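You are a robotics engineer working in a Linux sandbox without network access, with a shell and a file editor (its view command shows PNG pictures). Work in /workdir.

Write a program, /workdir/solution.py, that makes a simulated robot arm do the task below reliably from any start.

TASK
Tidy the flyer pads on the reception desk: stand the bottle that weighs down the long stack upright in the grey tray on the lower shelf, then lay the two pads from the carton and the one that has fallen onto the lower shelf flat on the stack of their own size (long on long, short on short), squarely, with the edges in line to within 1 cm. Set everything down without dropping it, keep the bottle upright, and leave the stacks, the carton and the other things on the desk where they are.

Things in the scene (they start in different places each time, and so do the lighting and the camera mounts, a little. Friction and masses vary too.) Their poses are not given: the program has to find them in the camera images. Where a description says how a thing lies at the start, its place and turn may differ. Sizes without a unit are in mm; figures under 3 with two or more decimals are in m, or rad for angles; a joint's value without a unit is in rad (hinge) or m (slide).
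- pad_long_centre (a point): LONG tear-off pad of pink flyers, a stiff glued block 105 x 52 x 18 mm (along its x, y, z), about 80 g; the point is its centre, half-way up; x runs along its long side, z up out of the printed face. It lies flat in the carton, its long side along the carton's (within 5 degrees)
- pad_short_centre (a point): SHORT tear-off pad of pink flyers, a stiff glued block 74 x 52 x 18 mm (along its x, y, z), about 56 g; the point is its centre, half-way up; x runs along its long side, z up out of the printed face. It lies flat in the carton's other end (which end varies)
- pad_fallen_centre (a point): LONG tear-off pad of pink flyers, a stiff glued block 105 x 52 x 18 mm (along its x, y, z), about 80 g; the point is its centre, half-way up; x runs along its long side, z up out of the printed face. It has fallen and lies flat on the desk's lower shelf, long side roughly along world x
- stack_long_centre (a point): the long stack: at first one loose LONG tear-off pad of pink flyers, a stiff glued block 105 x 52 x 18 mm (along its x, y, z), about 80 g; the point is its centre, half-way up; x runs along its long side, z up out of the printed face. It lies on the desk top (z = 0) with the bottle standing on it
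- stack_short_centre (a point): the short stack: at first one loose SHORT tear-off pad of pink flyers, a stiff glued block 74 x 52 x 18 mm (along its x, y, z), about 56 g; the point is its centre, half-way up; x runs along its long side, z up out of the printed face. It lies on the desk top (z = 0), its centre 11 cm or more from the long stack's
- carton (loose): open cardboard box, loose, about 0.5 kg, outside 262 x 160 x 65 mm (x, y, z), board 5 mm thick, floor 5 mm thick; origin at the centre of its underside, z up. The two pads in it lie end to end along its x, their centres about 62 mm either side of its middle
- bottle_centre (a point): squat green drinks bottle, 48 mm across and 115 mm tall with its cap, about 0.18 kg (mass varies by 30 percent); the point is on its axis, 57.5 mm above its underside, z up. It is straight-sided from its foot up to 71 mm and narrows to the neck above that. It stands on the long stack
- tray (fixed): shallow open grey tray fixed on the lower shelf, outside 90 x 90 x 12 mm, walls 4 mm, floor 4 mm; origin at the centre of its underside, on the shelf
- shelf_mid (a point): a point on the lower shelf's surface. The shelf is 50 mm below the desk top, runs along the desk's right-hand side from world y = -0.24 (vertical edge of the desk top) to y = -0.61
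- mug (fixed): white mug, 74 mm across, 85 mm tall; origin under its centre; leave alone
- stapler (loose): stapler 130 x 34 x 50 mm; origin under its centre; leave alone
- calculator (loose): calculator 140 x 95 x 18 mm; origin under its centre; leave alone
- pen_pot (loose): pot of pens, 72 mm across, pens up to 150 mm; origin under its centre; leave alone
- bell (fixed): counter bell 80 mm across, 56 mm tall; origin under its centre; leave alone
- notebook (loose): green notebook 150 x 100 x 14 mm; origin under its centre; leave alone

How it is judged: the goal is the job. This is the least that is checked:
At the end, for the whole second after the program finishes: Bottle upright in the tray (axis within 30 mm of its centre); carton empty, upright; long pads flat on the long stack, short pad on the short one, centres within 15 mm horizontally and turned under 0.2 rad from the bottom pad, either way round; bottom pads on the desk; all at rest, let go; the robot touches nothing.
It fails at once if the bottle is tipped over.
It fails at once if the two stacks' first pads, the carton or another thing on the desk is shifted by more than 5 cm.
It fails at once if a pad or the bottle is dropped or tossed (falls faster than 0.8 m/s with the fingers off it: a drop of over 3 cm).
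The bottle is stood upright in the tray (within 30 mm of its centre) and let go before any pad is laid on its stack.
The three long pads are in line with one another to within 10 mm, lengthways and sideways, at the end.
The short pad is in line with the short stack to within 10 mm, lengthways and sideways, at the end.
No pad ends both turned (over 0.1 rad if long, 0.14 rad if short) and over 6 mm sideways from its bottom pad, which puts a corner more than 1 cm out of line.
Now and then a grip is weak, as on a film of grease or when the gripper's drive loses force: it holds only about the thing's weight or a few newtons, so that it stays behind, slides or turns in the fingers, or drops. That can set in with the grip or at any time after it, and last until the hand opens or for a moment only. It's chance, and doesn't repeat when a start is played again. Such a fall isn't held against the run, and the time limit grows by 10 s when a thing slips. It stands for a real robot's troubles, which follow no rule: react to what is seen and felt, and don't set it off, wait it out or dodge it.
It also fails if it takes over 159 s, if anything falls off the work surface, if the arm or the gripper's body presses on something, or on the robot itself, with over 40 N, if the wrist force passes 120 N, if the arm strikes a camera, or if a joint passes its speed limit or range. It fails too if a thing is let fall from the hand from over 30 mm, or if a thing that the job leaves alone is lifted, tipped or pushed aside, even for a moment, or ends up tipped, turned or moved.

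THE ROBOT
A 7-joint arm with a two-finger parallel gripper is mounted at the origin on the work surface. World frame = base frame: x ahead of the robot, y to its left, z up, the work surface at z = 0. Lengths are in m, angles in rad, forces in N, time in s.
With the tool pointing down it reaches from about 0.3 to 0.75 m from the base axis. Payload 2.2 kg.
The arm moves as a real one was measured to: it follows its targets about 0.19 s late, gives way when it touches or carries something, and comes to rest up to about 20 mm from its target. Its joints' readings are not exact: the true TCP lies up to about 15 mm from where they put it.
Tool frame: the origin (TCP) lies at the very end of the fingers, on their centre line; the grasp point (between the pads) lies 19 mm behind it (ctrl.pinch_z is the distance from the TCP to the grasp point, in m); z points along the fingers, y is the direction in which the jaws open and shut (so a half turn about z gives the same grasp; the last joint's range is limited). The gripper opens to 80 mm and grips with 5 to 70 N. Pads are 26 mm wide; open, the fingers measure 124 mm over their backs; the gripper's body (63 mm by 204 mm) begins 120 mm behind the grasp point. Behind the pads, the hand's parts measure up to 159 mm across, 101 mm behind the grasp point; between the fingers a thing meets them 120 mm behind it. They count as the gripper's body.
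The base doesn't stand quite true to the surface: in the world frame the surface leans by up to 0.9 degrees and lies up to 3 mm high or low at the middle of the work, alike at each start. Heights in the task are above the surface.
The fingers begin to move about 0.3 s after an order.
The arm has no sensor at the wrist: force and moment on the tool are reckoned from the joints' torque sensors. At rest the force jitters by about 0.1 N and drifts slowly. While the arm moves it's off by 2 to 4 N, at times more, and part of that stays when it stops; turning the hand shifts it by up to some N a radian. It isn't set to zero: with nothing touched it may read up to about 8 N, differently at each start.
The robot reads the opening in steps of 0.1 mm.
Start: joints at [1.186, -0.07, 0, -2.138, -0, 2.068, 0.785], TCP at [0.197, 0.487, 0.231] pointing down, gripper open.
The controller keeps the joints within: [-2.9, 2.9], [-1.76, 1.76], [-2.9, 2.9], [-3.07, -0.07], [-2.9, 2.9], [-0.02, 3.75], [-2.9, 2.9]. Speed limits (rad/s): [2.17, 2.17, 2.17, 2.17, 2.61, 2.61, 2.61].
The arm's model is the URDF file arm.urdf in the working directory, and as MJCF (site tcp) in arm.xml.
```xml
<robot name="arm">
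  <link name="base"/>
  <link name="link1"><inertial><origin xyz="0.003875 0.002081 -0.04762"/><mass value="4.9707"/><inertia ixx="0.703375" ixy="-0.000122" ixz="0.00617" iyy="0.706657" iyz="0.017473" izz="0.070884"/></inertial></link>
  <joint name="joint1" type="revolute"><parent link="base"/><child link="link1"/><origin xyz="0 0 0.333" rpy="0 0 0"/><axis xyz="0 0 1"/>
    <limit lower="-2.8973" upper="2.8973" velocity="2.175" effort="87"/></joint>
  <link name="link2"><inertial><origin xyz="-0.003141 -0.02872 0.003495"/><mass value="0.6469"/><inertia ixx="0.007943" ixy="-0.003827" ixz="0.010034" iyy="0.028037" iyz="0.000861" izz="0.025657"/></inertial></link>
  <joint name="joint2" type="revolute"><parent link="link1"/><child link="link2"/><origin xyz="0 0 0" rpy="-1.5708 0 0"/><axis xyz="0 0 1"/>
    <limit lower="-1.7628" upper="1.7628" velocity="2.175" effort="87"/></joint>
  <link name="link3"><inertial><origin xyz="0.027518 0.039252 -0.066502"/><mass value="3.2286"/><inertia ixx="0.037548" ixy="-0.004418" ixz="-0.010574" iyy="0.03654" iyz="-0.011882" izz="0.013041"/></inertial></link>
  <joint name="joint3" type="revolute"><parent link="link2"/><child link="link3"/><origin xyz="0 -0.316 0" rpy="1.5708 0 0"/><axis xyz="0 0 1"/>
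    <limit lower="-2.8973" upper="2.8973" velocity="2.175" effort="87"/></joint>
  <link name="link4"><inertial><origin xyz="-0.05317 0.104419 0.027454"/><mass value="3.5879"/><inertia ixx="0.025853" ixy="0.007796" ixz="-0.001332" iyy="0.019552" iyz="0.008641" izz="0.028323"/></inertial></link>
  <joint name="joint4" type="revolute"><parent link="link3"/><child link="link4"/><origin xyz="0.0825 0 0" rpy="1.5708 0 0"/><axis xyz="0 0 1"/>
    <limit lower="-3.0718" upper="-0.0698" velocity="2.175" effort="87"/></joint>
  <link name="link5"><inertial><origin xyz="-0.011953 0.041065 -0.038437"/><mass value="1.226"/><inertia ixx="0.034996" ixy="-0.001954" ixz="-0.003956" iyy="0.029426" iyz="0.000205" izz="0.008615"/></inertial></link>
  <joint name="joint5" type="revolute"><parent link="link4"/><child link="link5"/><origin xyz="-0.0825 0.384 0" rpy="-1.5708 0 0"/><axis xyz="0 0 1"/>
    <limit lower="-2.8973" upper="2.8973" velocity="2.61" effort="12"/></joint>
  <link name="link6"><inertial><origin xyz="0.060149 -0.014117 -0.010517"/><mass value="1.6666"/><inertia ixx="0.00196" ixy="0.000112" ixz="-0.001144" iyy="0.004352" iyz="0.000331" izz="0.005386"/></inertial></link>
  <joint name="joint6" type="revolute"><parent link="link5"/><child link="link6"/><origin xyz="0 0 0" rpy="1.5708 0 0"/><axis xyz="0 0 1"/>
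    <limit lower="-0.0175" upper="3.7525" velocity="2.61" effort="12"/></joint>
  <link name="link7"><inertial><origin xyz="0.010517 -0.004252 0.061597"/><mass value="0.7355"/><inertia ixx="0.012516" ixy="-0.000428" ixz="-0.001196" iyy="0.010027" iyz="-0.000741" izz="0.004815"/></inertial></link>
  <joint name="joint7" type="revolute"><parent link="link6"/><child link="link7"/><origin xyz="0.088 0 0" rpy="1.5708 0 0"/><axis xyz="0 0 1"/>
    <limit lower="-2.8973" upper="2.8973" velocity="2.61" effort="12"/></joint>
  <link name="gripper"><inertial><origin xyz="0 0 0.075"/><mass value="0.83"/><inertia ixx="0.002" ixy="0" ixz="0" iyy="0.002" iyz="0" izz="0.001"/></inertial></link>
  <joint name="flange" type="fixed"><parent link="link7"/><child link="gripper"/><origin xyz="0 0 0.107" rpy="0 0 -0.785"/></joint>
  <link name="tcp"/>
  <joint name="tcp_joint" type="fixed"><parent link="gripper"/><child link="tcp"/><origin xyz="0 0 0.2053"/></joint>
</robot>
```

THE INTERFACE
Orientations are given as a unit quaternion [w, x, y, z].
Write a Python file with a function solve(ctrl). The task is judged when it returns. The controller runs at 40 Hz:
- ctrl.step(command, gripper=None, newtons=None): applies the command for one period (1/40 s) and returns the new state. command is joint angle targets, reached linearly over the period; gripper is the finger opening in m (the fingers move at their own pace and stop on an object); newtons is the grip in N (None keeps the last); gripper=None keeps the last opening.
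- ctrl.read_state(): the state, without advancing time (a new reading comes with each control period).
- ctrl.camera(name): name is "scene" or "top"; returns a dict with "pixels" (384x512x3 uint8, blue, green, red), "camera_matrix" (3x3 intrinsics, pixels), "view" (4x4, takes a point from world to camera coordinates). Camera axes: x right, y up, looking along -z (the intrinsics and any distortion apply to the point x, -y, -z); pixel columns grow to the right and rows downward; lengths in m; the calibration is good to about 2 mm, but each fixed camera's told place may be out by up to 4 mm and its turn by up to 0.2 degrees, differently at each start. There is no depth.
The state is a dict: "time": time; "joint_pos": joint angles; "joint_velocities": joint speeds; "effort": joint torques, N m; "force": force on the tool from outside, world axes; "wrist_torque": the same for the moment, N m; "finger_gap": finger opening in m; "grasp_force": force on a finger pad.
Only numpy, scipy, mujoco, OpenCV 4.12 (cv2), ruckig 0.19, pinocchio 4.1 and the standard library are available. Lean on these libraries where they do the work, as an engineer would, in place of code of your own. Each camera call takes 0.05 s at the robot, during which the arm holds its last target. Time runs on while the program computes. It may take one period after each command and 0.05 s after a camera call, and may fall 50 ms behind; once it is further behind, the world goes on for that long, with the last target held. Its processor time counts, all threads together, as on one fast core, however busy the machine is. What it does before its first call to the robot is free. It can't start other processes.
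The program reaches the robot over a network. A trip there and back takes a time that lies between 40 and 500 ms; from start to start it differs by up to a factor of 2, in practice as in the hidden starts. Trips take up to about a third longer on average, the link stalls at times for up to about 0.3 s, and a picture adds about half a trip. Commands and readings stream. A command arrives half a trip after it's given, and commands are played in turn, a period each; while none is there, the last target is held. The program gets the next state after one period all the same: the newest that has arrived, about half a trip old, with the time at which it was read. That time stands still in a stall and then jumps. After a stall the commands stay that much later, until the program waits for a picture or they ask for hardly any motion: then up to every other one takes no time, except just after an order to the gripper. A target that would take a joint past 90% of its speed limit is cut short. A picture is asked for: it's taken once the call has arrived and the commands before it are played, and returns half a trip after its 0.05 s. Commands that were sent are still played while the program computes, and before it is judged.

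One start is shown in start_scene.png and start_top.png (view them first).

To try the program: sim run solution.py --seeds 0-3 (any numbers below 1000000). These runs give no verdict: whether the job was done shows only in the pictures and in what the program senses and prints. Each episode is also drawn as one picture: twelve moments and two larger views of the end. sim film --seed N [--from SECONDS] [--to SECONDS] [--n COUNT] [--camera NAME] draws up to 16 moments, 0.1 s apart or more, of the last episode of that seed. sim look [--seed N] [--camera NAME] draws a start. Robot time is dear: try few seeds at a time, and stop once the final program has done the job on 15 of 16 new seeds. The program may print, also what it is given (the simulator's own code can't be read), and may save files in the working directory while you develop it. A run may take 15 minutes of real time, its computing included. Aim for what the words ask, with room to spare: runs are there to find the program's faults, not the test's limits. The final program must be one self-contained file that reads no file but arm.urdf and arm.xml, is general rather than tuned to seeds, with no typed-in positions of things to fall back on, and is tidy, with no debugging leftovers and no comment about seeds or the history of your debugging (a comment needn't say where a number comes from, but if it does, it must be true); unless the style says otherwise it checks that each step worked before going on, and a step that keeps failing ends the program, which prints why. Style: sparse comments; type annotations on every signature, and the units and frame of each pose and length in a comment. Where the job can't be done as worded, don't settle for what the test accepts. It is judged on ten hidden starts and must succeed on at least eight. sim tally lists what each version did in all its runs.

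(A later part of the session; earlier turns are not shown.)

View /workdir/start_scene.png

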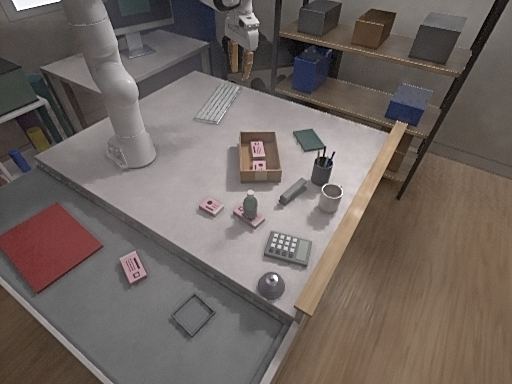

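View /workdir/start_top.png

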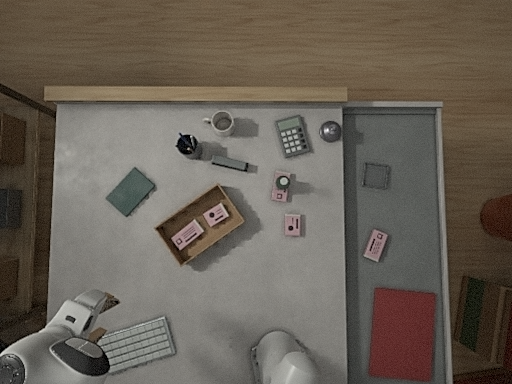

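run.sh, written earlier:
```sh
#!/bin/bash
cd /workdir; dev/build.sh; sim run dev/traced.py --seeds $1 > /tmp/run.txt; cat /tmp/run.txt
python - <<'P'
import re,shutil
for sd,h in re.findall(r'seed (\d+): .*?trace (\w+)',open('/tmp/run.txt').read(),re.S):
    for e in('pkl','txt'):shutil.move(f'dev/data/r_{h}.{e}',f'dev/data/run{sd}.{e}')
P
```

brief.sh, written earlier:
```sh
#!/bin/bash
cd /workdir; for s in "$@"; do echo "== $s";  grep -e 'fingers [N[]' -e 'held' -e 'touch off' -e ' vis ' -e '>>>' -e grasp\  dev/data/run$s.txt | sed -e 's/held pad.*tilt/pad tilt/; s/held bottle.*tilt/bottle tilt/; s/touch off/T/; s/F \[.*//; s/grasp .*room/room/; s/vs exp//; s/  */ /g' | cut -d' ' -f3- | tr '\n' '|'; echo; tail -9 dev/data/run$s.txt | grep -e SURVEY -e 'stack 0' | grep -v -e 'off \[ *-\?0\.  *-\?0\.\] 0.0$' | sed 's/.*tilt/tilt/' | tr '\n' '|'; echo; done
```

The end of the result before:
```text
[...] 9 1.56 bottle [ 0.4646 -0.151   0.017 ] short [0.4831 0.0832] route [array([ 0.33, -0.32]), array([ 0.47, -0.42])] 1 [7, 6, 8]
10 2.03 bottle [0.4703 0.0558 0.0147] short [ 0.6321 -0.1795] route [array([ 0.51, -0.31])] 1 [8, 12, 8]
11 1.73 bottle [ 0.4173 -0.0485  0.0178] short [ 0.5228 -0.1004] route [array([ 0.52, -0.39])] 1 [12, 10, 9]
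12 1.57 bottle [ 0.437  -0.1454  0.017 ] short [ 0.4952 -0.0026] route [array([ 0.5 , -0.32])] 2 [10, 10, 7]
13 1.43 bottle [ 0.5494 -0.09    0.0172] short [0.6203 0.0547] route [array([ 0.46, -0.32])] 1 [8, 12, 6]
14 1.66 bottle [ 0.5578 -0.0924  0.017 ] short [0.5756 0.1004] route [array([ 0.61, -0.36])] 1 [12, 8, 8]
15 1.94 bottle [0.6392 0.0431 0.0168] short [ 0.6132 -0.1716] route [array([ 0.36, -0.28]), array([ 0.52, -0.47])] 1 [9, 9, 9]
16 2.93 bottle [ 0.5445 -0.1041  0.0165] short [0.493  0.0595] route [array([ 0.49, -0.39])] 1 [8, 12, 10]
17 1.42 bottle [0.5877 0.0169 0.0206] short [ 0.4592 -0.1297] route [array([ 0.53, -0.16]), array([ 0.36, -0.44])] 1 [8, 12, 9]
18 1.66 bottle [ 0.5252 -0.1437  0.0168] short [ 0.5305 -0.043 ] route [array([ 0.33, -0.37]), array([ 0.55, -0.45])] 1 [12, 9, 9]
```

```bash
cd /workdir; python - <<'E'
import sys;sys.path.insert(0,'dev');from ed import *
edit('f_job.py',('''        goal = self.bottle_goal()
        route = plan_route(expected, at_height(goal, carry_z), self.desk.pad_and_carton_rims(),
                           BOTTLE_RADIUS + 0.015) + [shifted(goal, z=0.03)]
''','''        goal, rims = self.bottle_goal(), self.desk.pad_and_carton_rims()
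        route = plan_route(expected, at_height(goal, carry_z), rims[rims[:, Z] > min(foot, 0.0)],
                           BOTTLE_RADIUS + 0.015) + [shifted(goal, z=0.03)]
'''))
E
cat > dev/fault.py <<'E'
def _h(): return _hl.md5(_R['pics'][0][1]['view'].tobytes()).hexdigest()[:6]
def _FAULT(k,load,rng):
    if _h()=='bf8ff7' and k==1:return (rng.uniform(.4,2.0),.3,.005)
_pick=Job.pick_pad;_n=[0,0]
def _pp(j,pad):
    global plan_pad_grasp
    if _h()=='2aaa80' and _n[0]==0 and in_carton(j.desk.carton,pad.pose.translation):
        _n[0]=1;j.drag_pad(pad,j.desk.carton.rotation[:2,1]*.056);raise StepFailed('STAGED')
    if _h()=='5e19a8' and _n[0]<2 and (pad.pose.translation[2]<0 or pad.length==SHORT):
        _n[0]+=1;o=plan_pad_grasp;ang=.7 if pad.length==LONG else -.4
        def g(p,ob):
            r,t,gap=o(p,ob);return r,t*twist([0,0,0,0,ang,0])*flat_pose(0,0,-.002),gap
        plan_pad_grasp=g
        try:grip=_pick(j,pad)
        finally:plan_pad_grasp=o
        _p('>>> STAGED swing',ang)
        return flat_pose(0,0,-.014)*Pose((levelled(grip,0)*POINTING_DOWN).rotation,np.zeros(3))
    return _pick(j,pad)
Job.pick_pad=_pp
E
dev/run.sh 13,16,17 2>&1 | grep -v -e printed -e '^  *\(File\|[~^]\)'; dev/brief.sh 13 16 17
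```

```text
seed 13: ran (134.62 s, 3.89 s of it while the program computed)
  peaks (forces smoothed over 0.04 s; joint_speed as a share of its limit): {'wrist_N': 14.46, 'joint_speed': 0.61}
    43 s: the thing slipped in the fingers
    58 s: the thing slipped in the fingers
    74 s: the thing slipped in the fingers
    123 s: a pad is missing from view, or does not lie print up
    126 s: a pad is missing from view, or does not lie print up
    130 s: a pad is missing from view, or does not lie print up
    133 s: a pad is missing from view, or does not lie print up
    Stopped: 7 steps have failed, the last because a pad is missing from view, or does not lie print up
    trace bf8ff7
seed 16: ran (65.41 s, 2.38 s of it while the program computed)
  peaks (forces smoothed over 0.04 s; joint_speed as a share of its limit): {'wrist_N': 39.37, 'joint_speed': 0.61}
    44 s: STAGED
    60 s: the hand ran into something
    Stopped: a stack has been knocked from its place
    trace 2aaa80
seed 17: ran (139.64 s, 2.19 s of it while the program computed)
  peaks (forces smoothed over 0.04 s; joint_speed as a share of its limit): {'wrist_N': 18.21, 'joint_speed': 0.62}
    75 s: what was set down is not in its place
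    The bottle stands in the tray and the pads are stacked.
    trace 5e19a8
seed 13 drawn, picture: /workdir/pics/film_40_13.png
seed 16 drawn, picture: /workdir/pics/film_40_16.png
seed 17 drawn, picture: /workdir/pics/film_40_17.png
3 run
== 13
fingers [-0.39 -1.02]|T [0.8 0.3 2.1] |fingers [ 1.43 -0.91]|fingers [0.01 0.38]|bottle tilt 0.042 [-1.8 0.1 1.6]|T [ 0.8 -2.1 -1.2] |room 8.0 gap 0.068 [ 0. 0. -14.]|T [-0.3 0.7 1.3] |>>> 43 s: the thing slipped in the fingers|room 1.1 gap 0.076 [ 0. -5. -11.]|fingers [-0.46 -0.4 ]|>>> 58 s: the thing slipped in the fingers|room 12.0 gap 0.076 [ 0. 0. -14.]|fingers [-0.09 -0.52]|T [ 0. -1.7 0.8] |>>> 74 s: the thing slipped in the fingers|room 12.0 gap 0.076 [ 0. 0. -14.]|fingers [-0.08 -0.39]|T [-0.2 -1.8 -0.6] |vis 0.78|pad tilt 0.000 [ 1.5 -1.8 0. ] -0.01 score 0.67 off |T [0.4 1. 0.1] |vis 0.25|pad tilt 0.000 [ 0.1 -3.9 0. ] 0.009 score 0.61 off [1.6 1.7]|room 6.6 gap 0.076 [ 0. 5. -14.]|fingers [-0.19 -0.18]|T [10.3 4.9 7.6] |vis 0.70|pad tilt 0.000 [ 0.9 -4.5 0. ] 0.001 score 0.91 off |T [ 0.4 -0.4 2.3] |vis 0.73|pad tilt 0.000 [-0.2 0.1 0. ] 0.003 score 0.88 off [-0.7 0.4]|>>> 123 s: a pad is missing from view, or does not lie print up|>>> 126 s: a pad is missing from view, or does not lie print up|>>> 130 s: a pad is missing from view, or does not lie print up|>>> 133 s: a pad is missing from view, or does not lie print up|>>> Stopped: 7 steps have failed, the last because a pad is missing from view, or does not lie print up|
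tilt 0.009 tray off [-0.9 -3.5  0. ]|tilt 0.000 off [1.6 0.7] 0.001|tilt 0.000 off [-1.8  1. ] -0.014|
== 16
fingers [ 0.34 -0.97]|T [ 0.9 -0.7 0. ] |fingers [ 1.78 -1.39]|fingers [-0.78 0.66]|bottle tilt 0.078 [-1.2 -2.2 -6.2]|T [ 0.9 -1.7 -2.2] |T [-0.1 0.7 2.1] |>>> 44 s: STAGED|room 4.4 gap 0.076 [ -0. 5. -14.]|fingers [0.09 0.02]|T [-0.2 0.4 2. ] |>>> 60 s: the hand ran into something|>>> Stopped: a stack has been knocked from its place|

== 17
fingers [-0.37 -1.44]|T [ 0.7 -0.4 2.8] |fingers [ 2.07 -0.59]|fingers [-0.09 0.08]|bottle tilt 0.015 [-0.9 -0.2 2.3]|T [ 1.1 -2.1 -0.7] |room 12.0 gap 0.076 [ 0. 0. -14.]|fingers [-0.61 0.09]|T [ 1.2 -2.3 6.5] |>>> STAGED swing 0.7|vis 0.74|held pad NONE|pad tilt 0.001 [0. 0. 0.] 0.0 score 0.15 off |T [ 1.3 -3.9 16. ] |vis 0.46|held pad NONE|pad tilt 0.016 [0. 0. 0.] 0.0 score 0.34 off [-0. 5.1]|T [ 0.4 -0.6 5.2] |vis 0.46|held pad NONE|pad tilt 0.006 [0. 0. 0.] 0.0 score -0.00 off [-0.5 1.4]|>>> 75 s: what was set down is not in its place|room 12.0 gap 0.076 [ 0. 0. -14.]|fingers None|vis 0.89|pad tilt 0.000 [ 6.7 13.1 0. ] -0.08 score 0.78 off |vis 0.72|pad tilt 0.000 [-4.1 5.8 0. ] -0.018 score 0.70 off |T [-0.1 -0.8 -4.3] |vis 0.26|pad tilt 0.000 [0.1 2.8 0. ] 0.002 score 0.72 off [3.3 0.6]|room 7.7 gap 0.072 [ -0. 2. -14.]|fingers [-0.49 0.14]|T [ 0.7 0.1 -0.5] |vis 0.70|pad tilt 0.000 [ 0.1 -0.8 0. ] -0.005 score 0.69 off |T [ 0. -1.2 3.7] |vis 0.36|pad tilt 0.000 [-2.1 -0.9 0. ] 0.026 score 0.88 off [ 2.1 -1. ]|room 8.5 gap 0.072 [ 0. 0. -14.]|fingers None|T [0.8 1.2 1.9] |>>> STAGED swing -0.4|vis 0.70|pad tilt 0.413 [-0.7 2.6 -1.3] 0.003 score 0.95 off |T [ 1.3 -0.7 1.7] |vis 0.00|held pad NONE|pad tilt 0.006 [0. 0. 0.] 0.0 score 0.00 off [ 0.3 -1.1]|>>> The bottle stands in the tray and the pads are stacked.|
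tilt 0.017 tray off [-2.8 -2.3 -2.7]|tilt 0.000 off [3.2 0. ] -0.012|tilt 0.000 off [ 1.9 -1.3] 0.015|tilt 0.000 off [ 2.4 -0.9] -0.013|
```

```bash
cd /workdir; grep -v -e calib dev/data/run13.txt | awk '$1>46 && $1<78' | cut -c1-140; grep -v -e calib dev/data/run16.txt | awk '$1>30' | cut -c1-140; python dev/last.py 13:48 13:63 16:48 16:63; sim film --seed 16 --from 55 --to 62 --n 12; sim film --seed 13 --from 53 --to 59 --n 12; python dev/show.py pad 17 ; cp /tmp/a.png /tmp/b.png;python dev/last.py 13:48 13:63 16:48 16:63
```

View /tmp/a.png

View /tmp/b.png

```text
  46.5 pic 8 top track [-0.1 -0.2  0. ]
  47.5 pic 9 scene track [0. 0. 0.]
  48.3 SURVEY 2.11s bottle [ 464.4 -323.4  -45.9] yaw -0.000 tilt 0.008 tray off [-1.  -3.2  0.1]
  48.3    stack 0.105 [561.2 -73.7  18. ] yaw -2.076 tilt 0.000 off [0. 0.] 0.0
  48.3    stack 0.074 [620.3  54.8  18. ] yaw -0.685 tilt 0.000 off [0. 0.] 0.0
  48.3    loose 0.105 [ 543.5 -453.3  -32. ] yaw 0.094 tilt 0.000
  48.3    loose 0.074 [472.7 391.3  23. ] yaw 1.081 tilt 0.000
  48.3    loose 0.105 [438.7 234.4  59.1] yaw 1.256 tilt 0.954
  48.3 grasp 0.01s room 1.1 gap 0.076 [  0.  -5. -11.]
  51.0 pic 10 scene track [0.1 0.6 0.1]
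  51.8 fingers [-0.46 -0.4 ]
  54.0 fingers -> (0.0, 30.0) 0.0545 29.6
  54.0 route 0.04s [array([ 0.561, -0.074])]
  58.0 fingers -> (0.066,) 0.0659 0.0
  58.0 >>> 58 s: the thing slipped in the fingers
  60.1 pic 11 top track [-0.1  0.1  0.1]
  61.0 pic 12 scene track [-0.  0. -0.]
  61.8 SURVEY 2.01s bottle [ 464.3 -323.6  -46. ] yaw -0.000 tilt 0.011 tray off [-1.2 -3.4 -0. ]
  61.8    stack 0.105 [561.2 -73.7  18. ] yaw -2.077 tilt 0.000 off [-0.  0.] 0.0
  61.8    stack 0.074 [620.3  54.7  18. ] yaw -0.685 tilt 0.000 off [0. 0.] 0.0
  61.8    loose 0.105 [ 543.5 -453.3  -32. ] yaw 0.094 tilt 0.000
  61.8    loose 0.074 [392.6 365.6  23. ] yaw 1.667 tilt 0.000
  61.8 grasp 0.00s room 12.0 gap 0.076 [  0.   0. -14.]
  65.4 pic 13 scene track [-0.4 -0.9 -0.9]
  66.2 fingers [-0.09 -0.52]
  69.0 touch off [ 0.  -1.7  0.8] F [-3.2  0.   6.5]
  70.5 fingers -> (0.0, 30.0) 0.05 29.8
  70.5 route 0.02s [array([ 0.561, -0.074])]
  73.8 fingers -> (0.066,) 0.0659 0.0
  73.8 >>> 74 s: the thing slipped in the fingers
  76.5 pic 14 top track [-0.1  0.2  0. ]
  77.4 pic 15 scene track [ 0. -0. -0.]
  32.5 pic 6 top track [-0.2  0.1  0.1]
  33.3 pic 7 scene track [-0.  0. -0.]
  34.1 SURVEY 1.23s bottle [ 485.2 -390.3  -47.4] yaw 0.000 tilt 0.018 tray off [-1.8 -1.7 -1.4]
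  34.1    stack 0.105 [ 535.1 -101.5   18. ] yaw -0.042 tilt 0.000 off [0. 0.] 0.0
  34.1    stack 0.074 [493.   59.3  18. ] yaw 2.539 tilt 0.000 off [0. 0.] 0.0
  34.1    loose 0.105 [456.2 230.5  23. ] yaw 1.175 tilt 0.000
  34.1    loose 0.105 [ 618.2 -328.9  -32. ] yaw -0.158 tilt 0.000
  34.1    loose 0.074 [510.  343.5  23. ] yaw 1.054 tilt 0.000
  38.7 touch off [-0.1  0.7  2.1] F [-4.1  0.7  7.7]
  44.2 fingers -> (0.066,) 0.066 0.0
  44.2 >>> 44 s: STAGED
  45.5 pic 8 top track [-0.3  0.   0.3]
  46.3 pic 9 scene track [ 0. -0.  0.]
  47.0 SURVEY 1.79s bottle [ 485.4 -390.3  -47.4] yaw 0.000 tilt 0.017 tray off [-1.5 -1.7 -1.4]
  47.0    stack 0.105 [ 535.2 -101.5   18. ] yaw -0.040 tilt 0.000 off [0. 0.] 0.0
  47.0    stack 0.074 [492.9  59.3  18. ] yaw 2.537 tilt 0.000 off [0. 0.] 0.0
  47.0    loose 0.105 [416.4 255.7  23. ] yaw 1.178 tilt 0.000
  47.0    loose 0.105 [ 618.3 -328.9  -32. ] yaw -0.158 tilt 0.000
  47.0    loose 0.074 [510.1 343.4  23. ] yaw 1.054 tilt 0.000
  47.0 grasp 0.01s room 4.4 gap 0.076 [ -0.   5. -14.]
  49.6 pic 10 scene track [ 0.1  0.4 -0.1]
  50.3 fingers [0.09 0.02]
  53.2 touch off [-0.2  0.4  2. ] F [-2.3 -4.7  9.6]
  54.6 fingers -> (0.0, 30.0) 0.0557 29.9
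  54.6 route 0.03s [array([ 0.535, -0.101])]
  59.9 fingers -> (0.066,) 0.0659 0.0
  59.9 >>> 60 s: the hand ran into something
  61.7 pic 11 top track [-0.2  0.2  0.2]
  62.6 pic 12 scene track [0. 0. 0.]
  63.3 >>> Stopped: a stack has been knocked from its place
  63.3 corr [ 0.0031  0.0016  0.0056 -0.0054 -0.0006 -0.0031  0.      0.0003 -0.0001  0.0018 -0.0031 -0.0031  0.0022]
picture: /workdir/pics/part_0_16.png
picture: /workdir/pics/part_1_13.png
```

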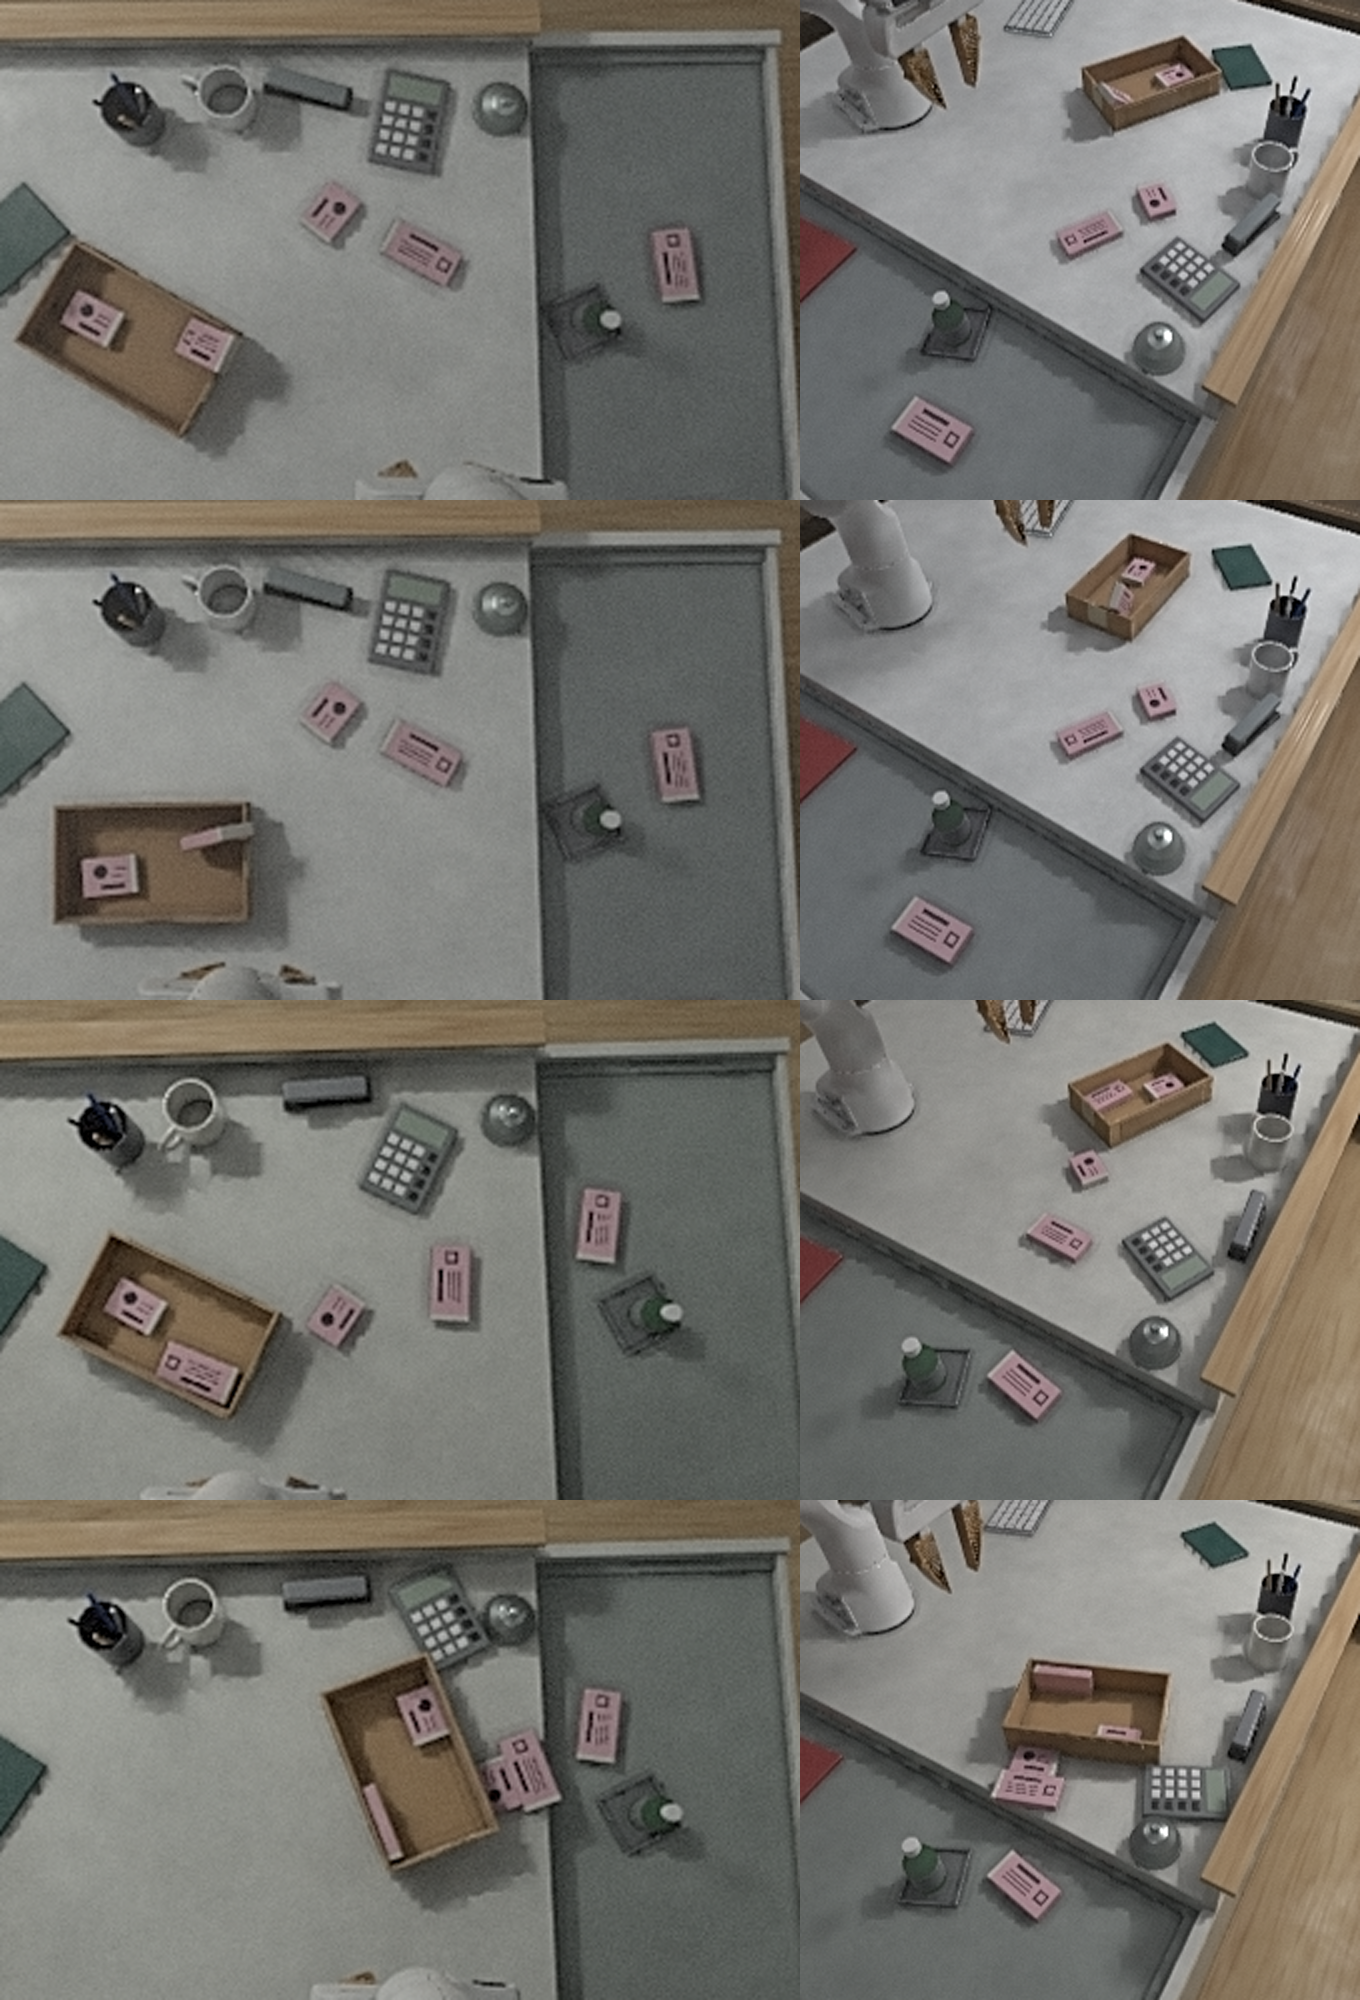

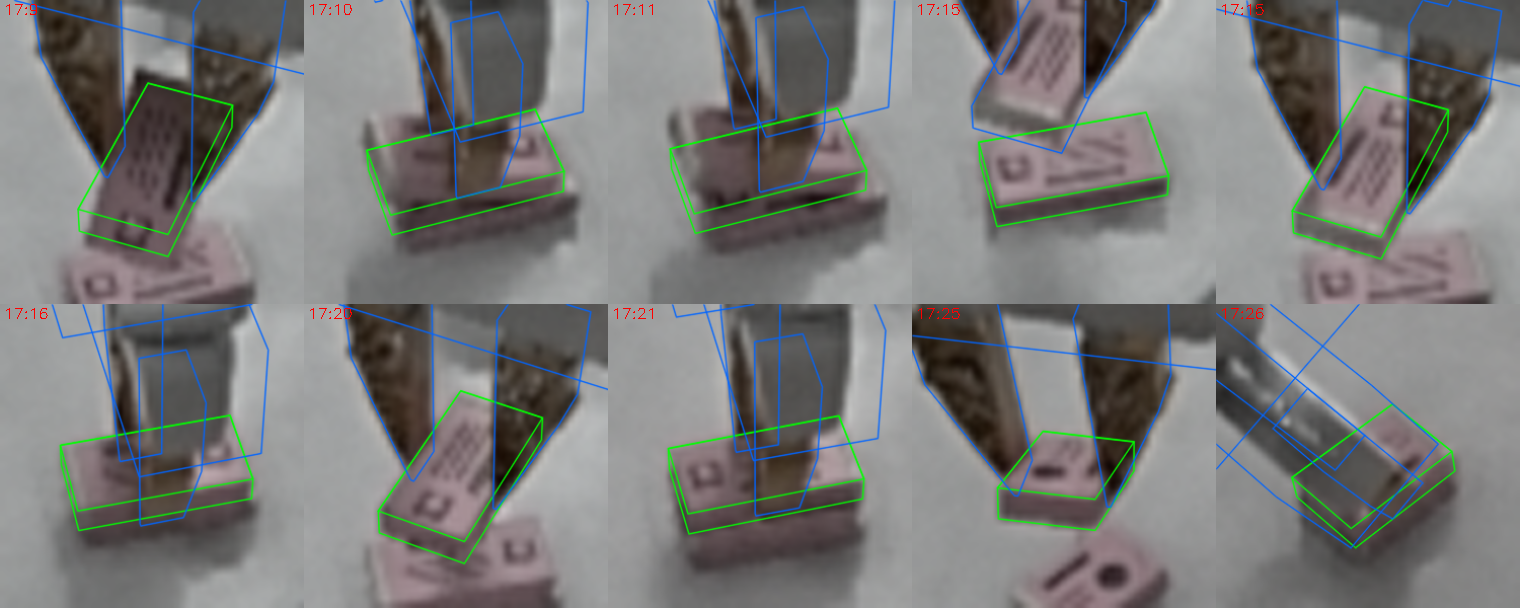

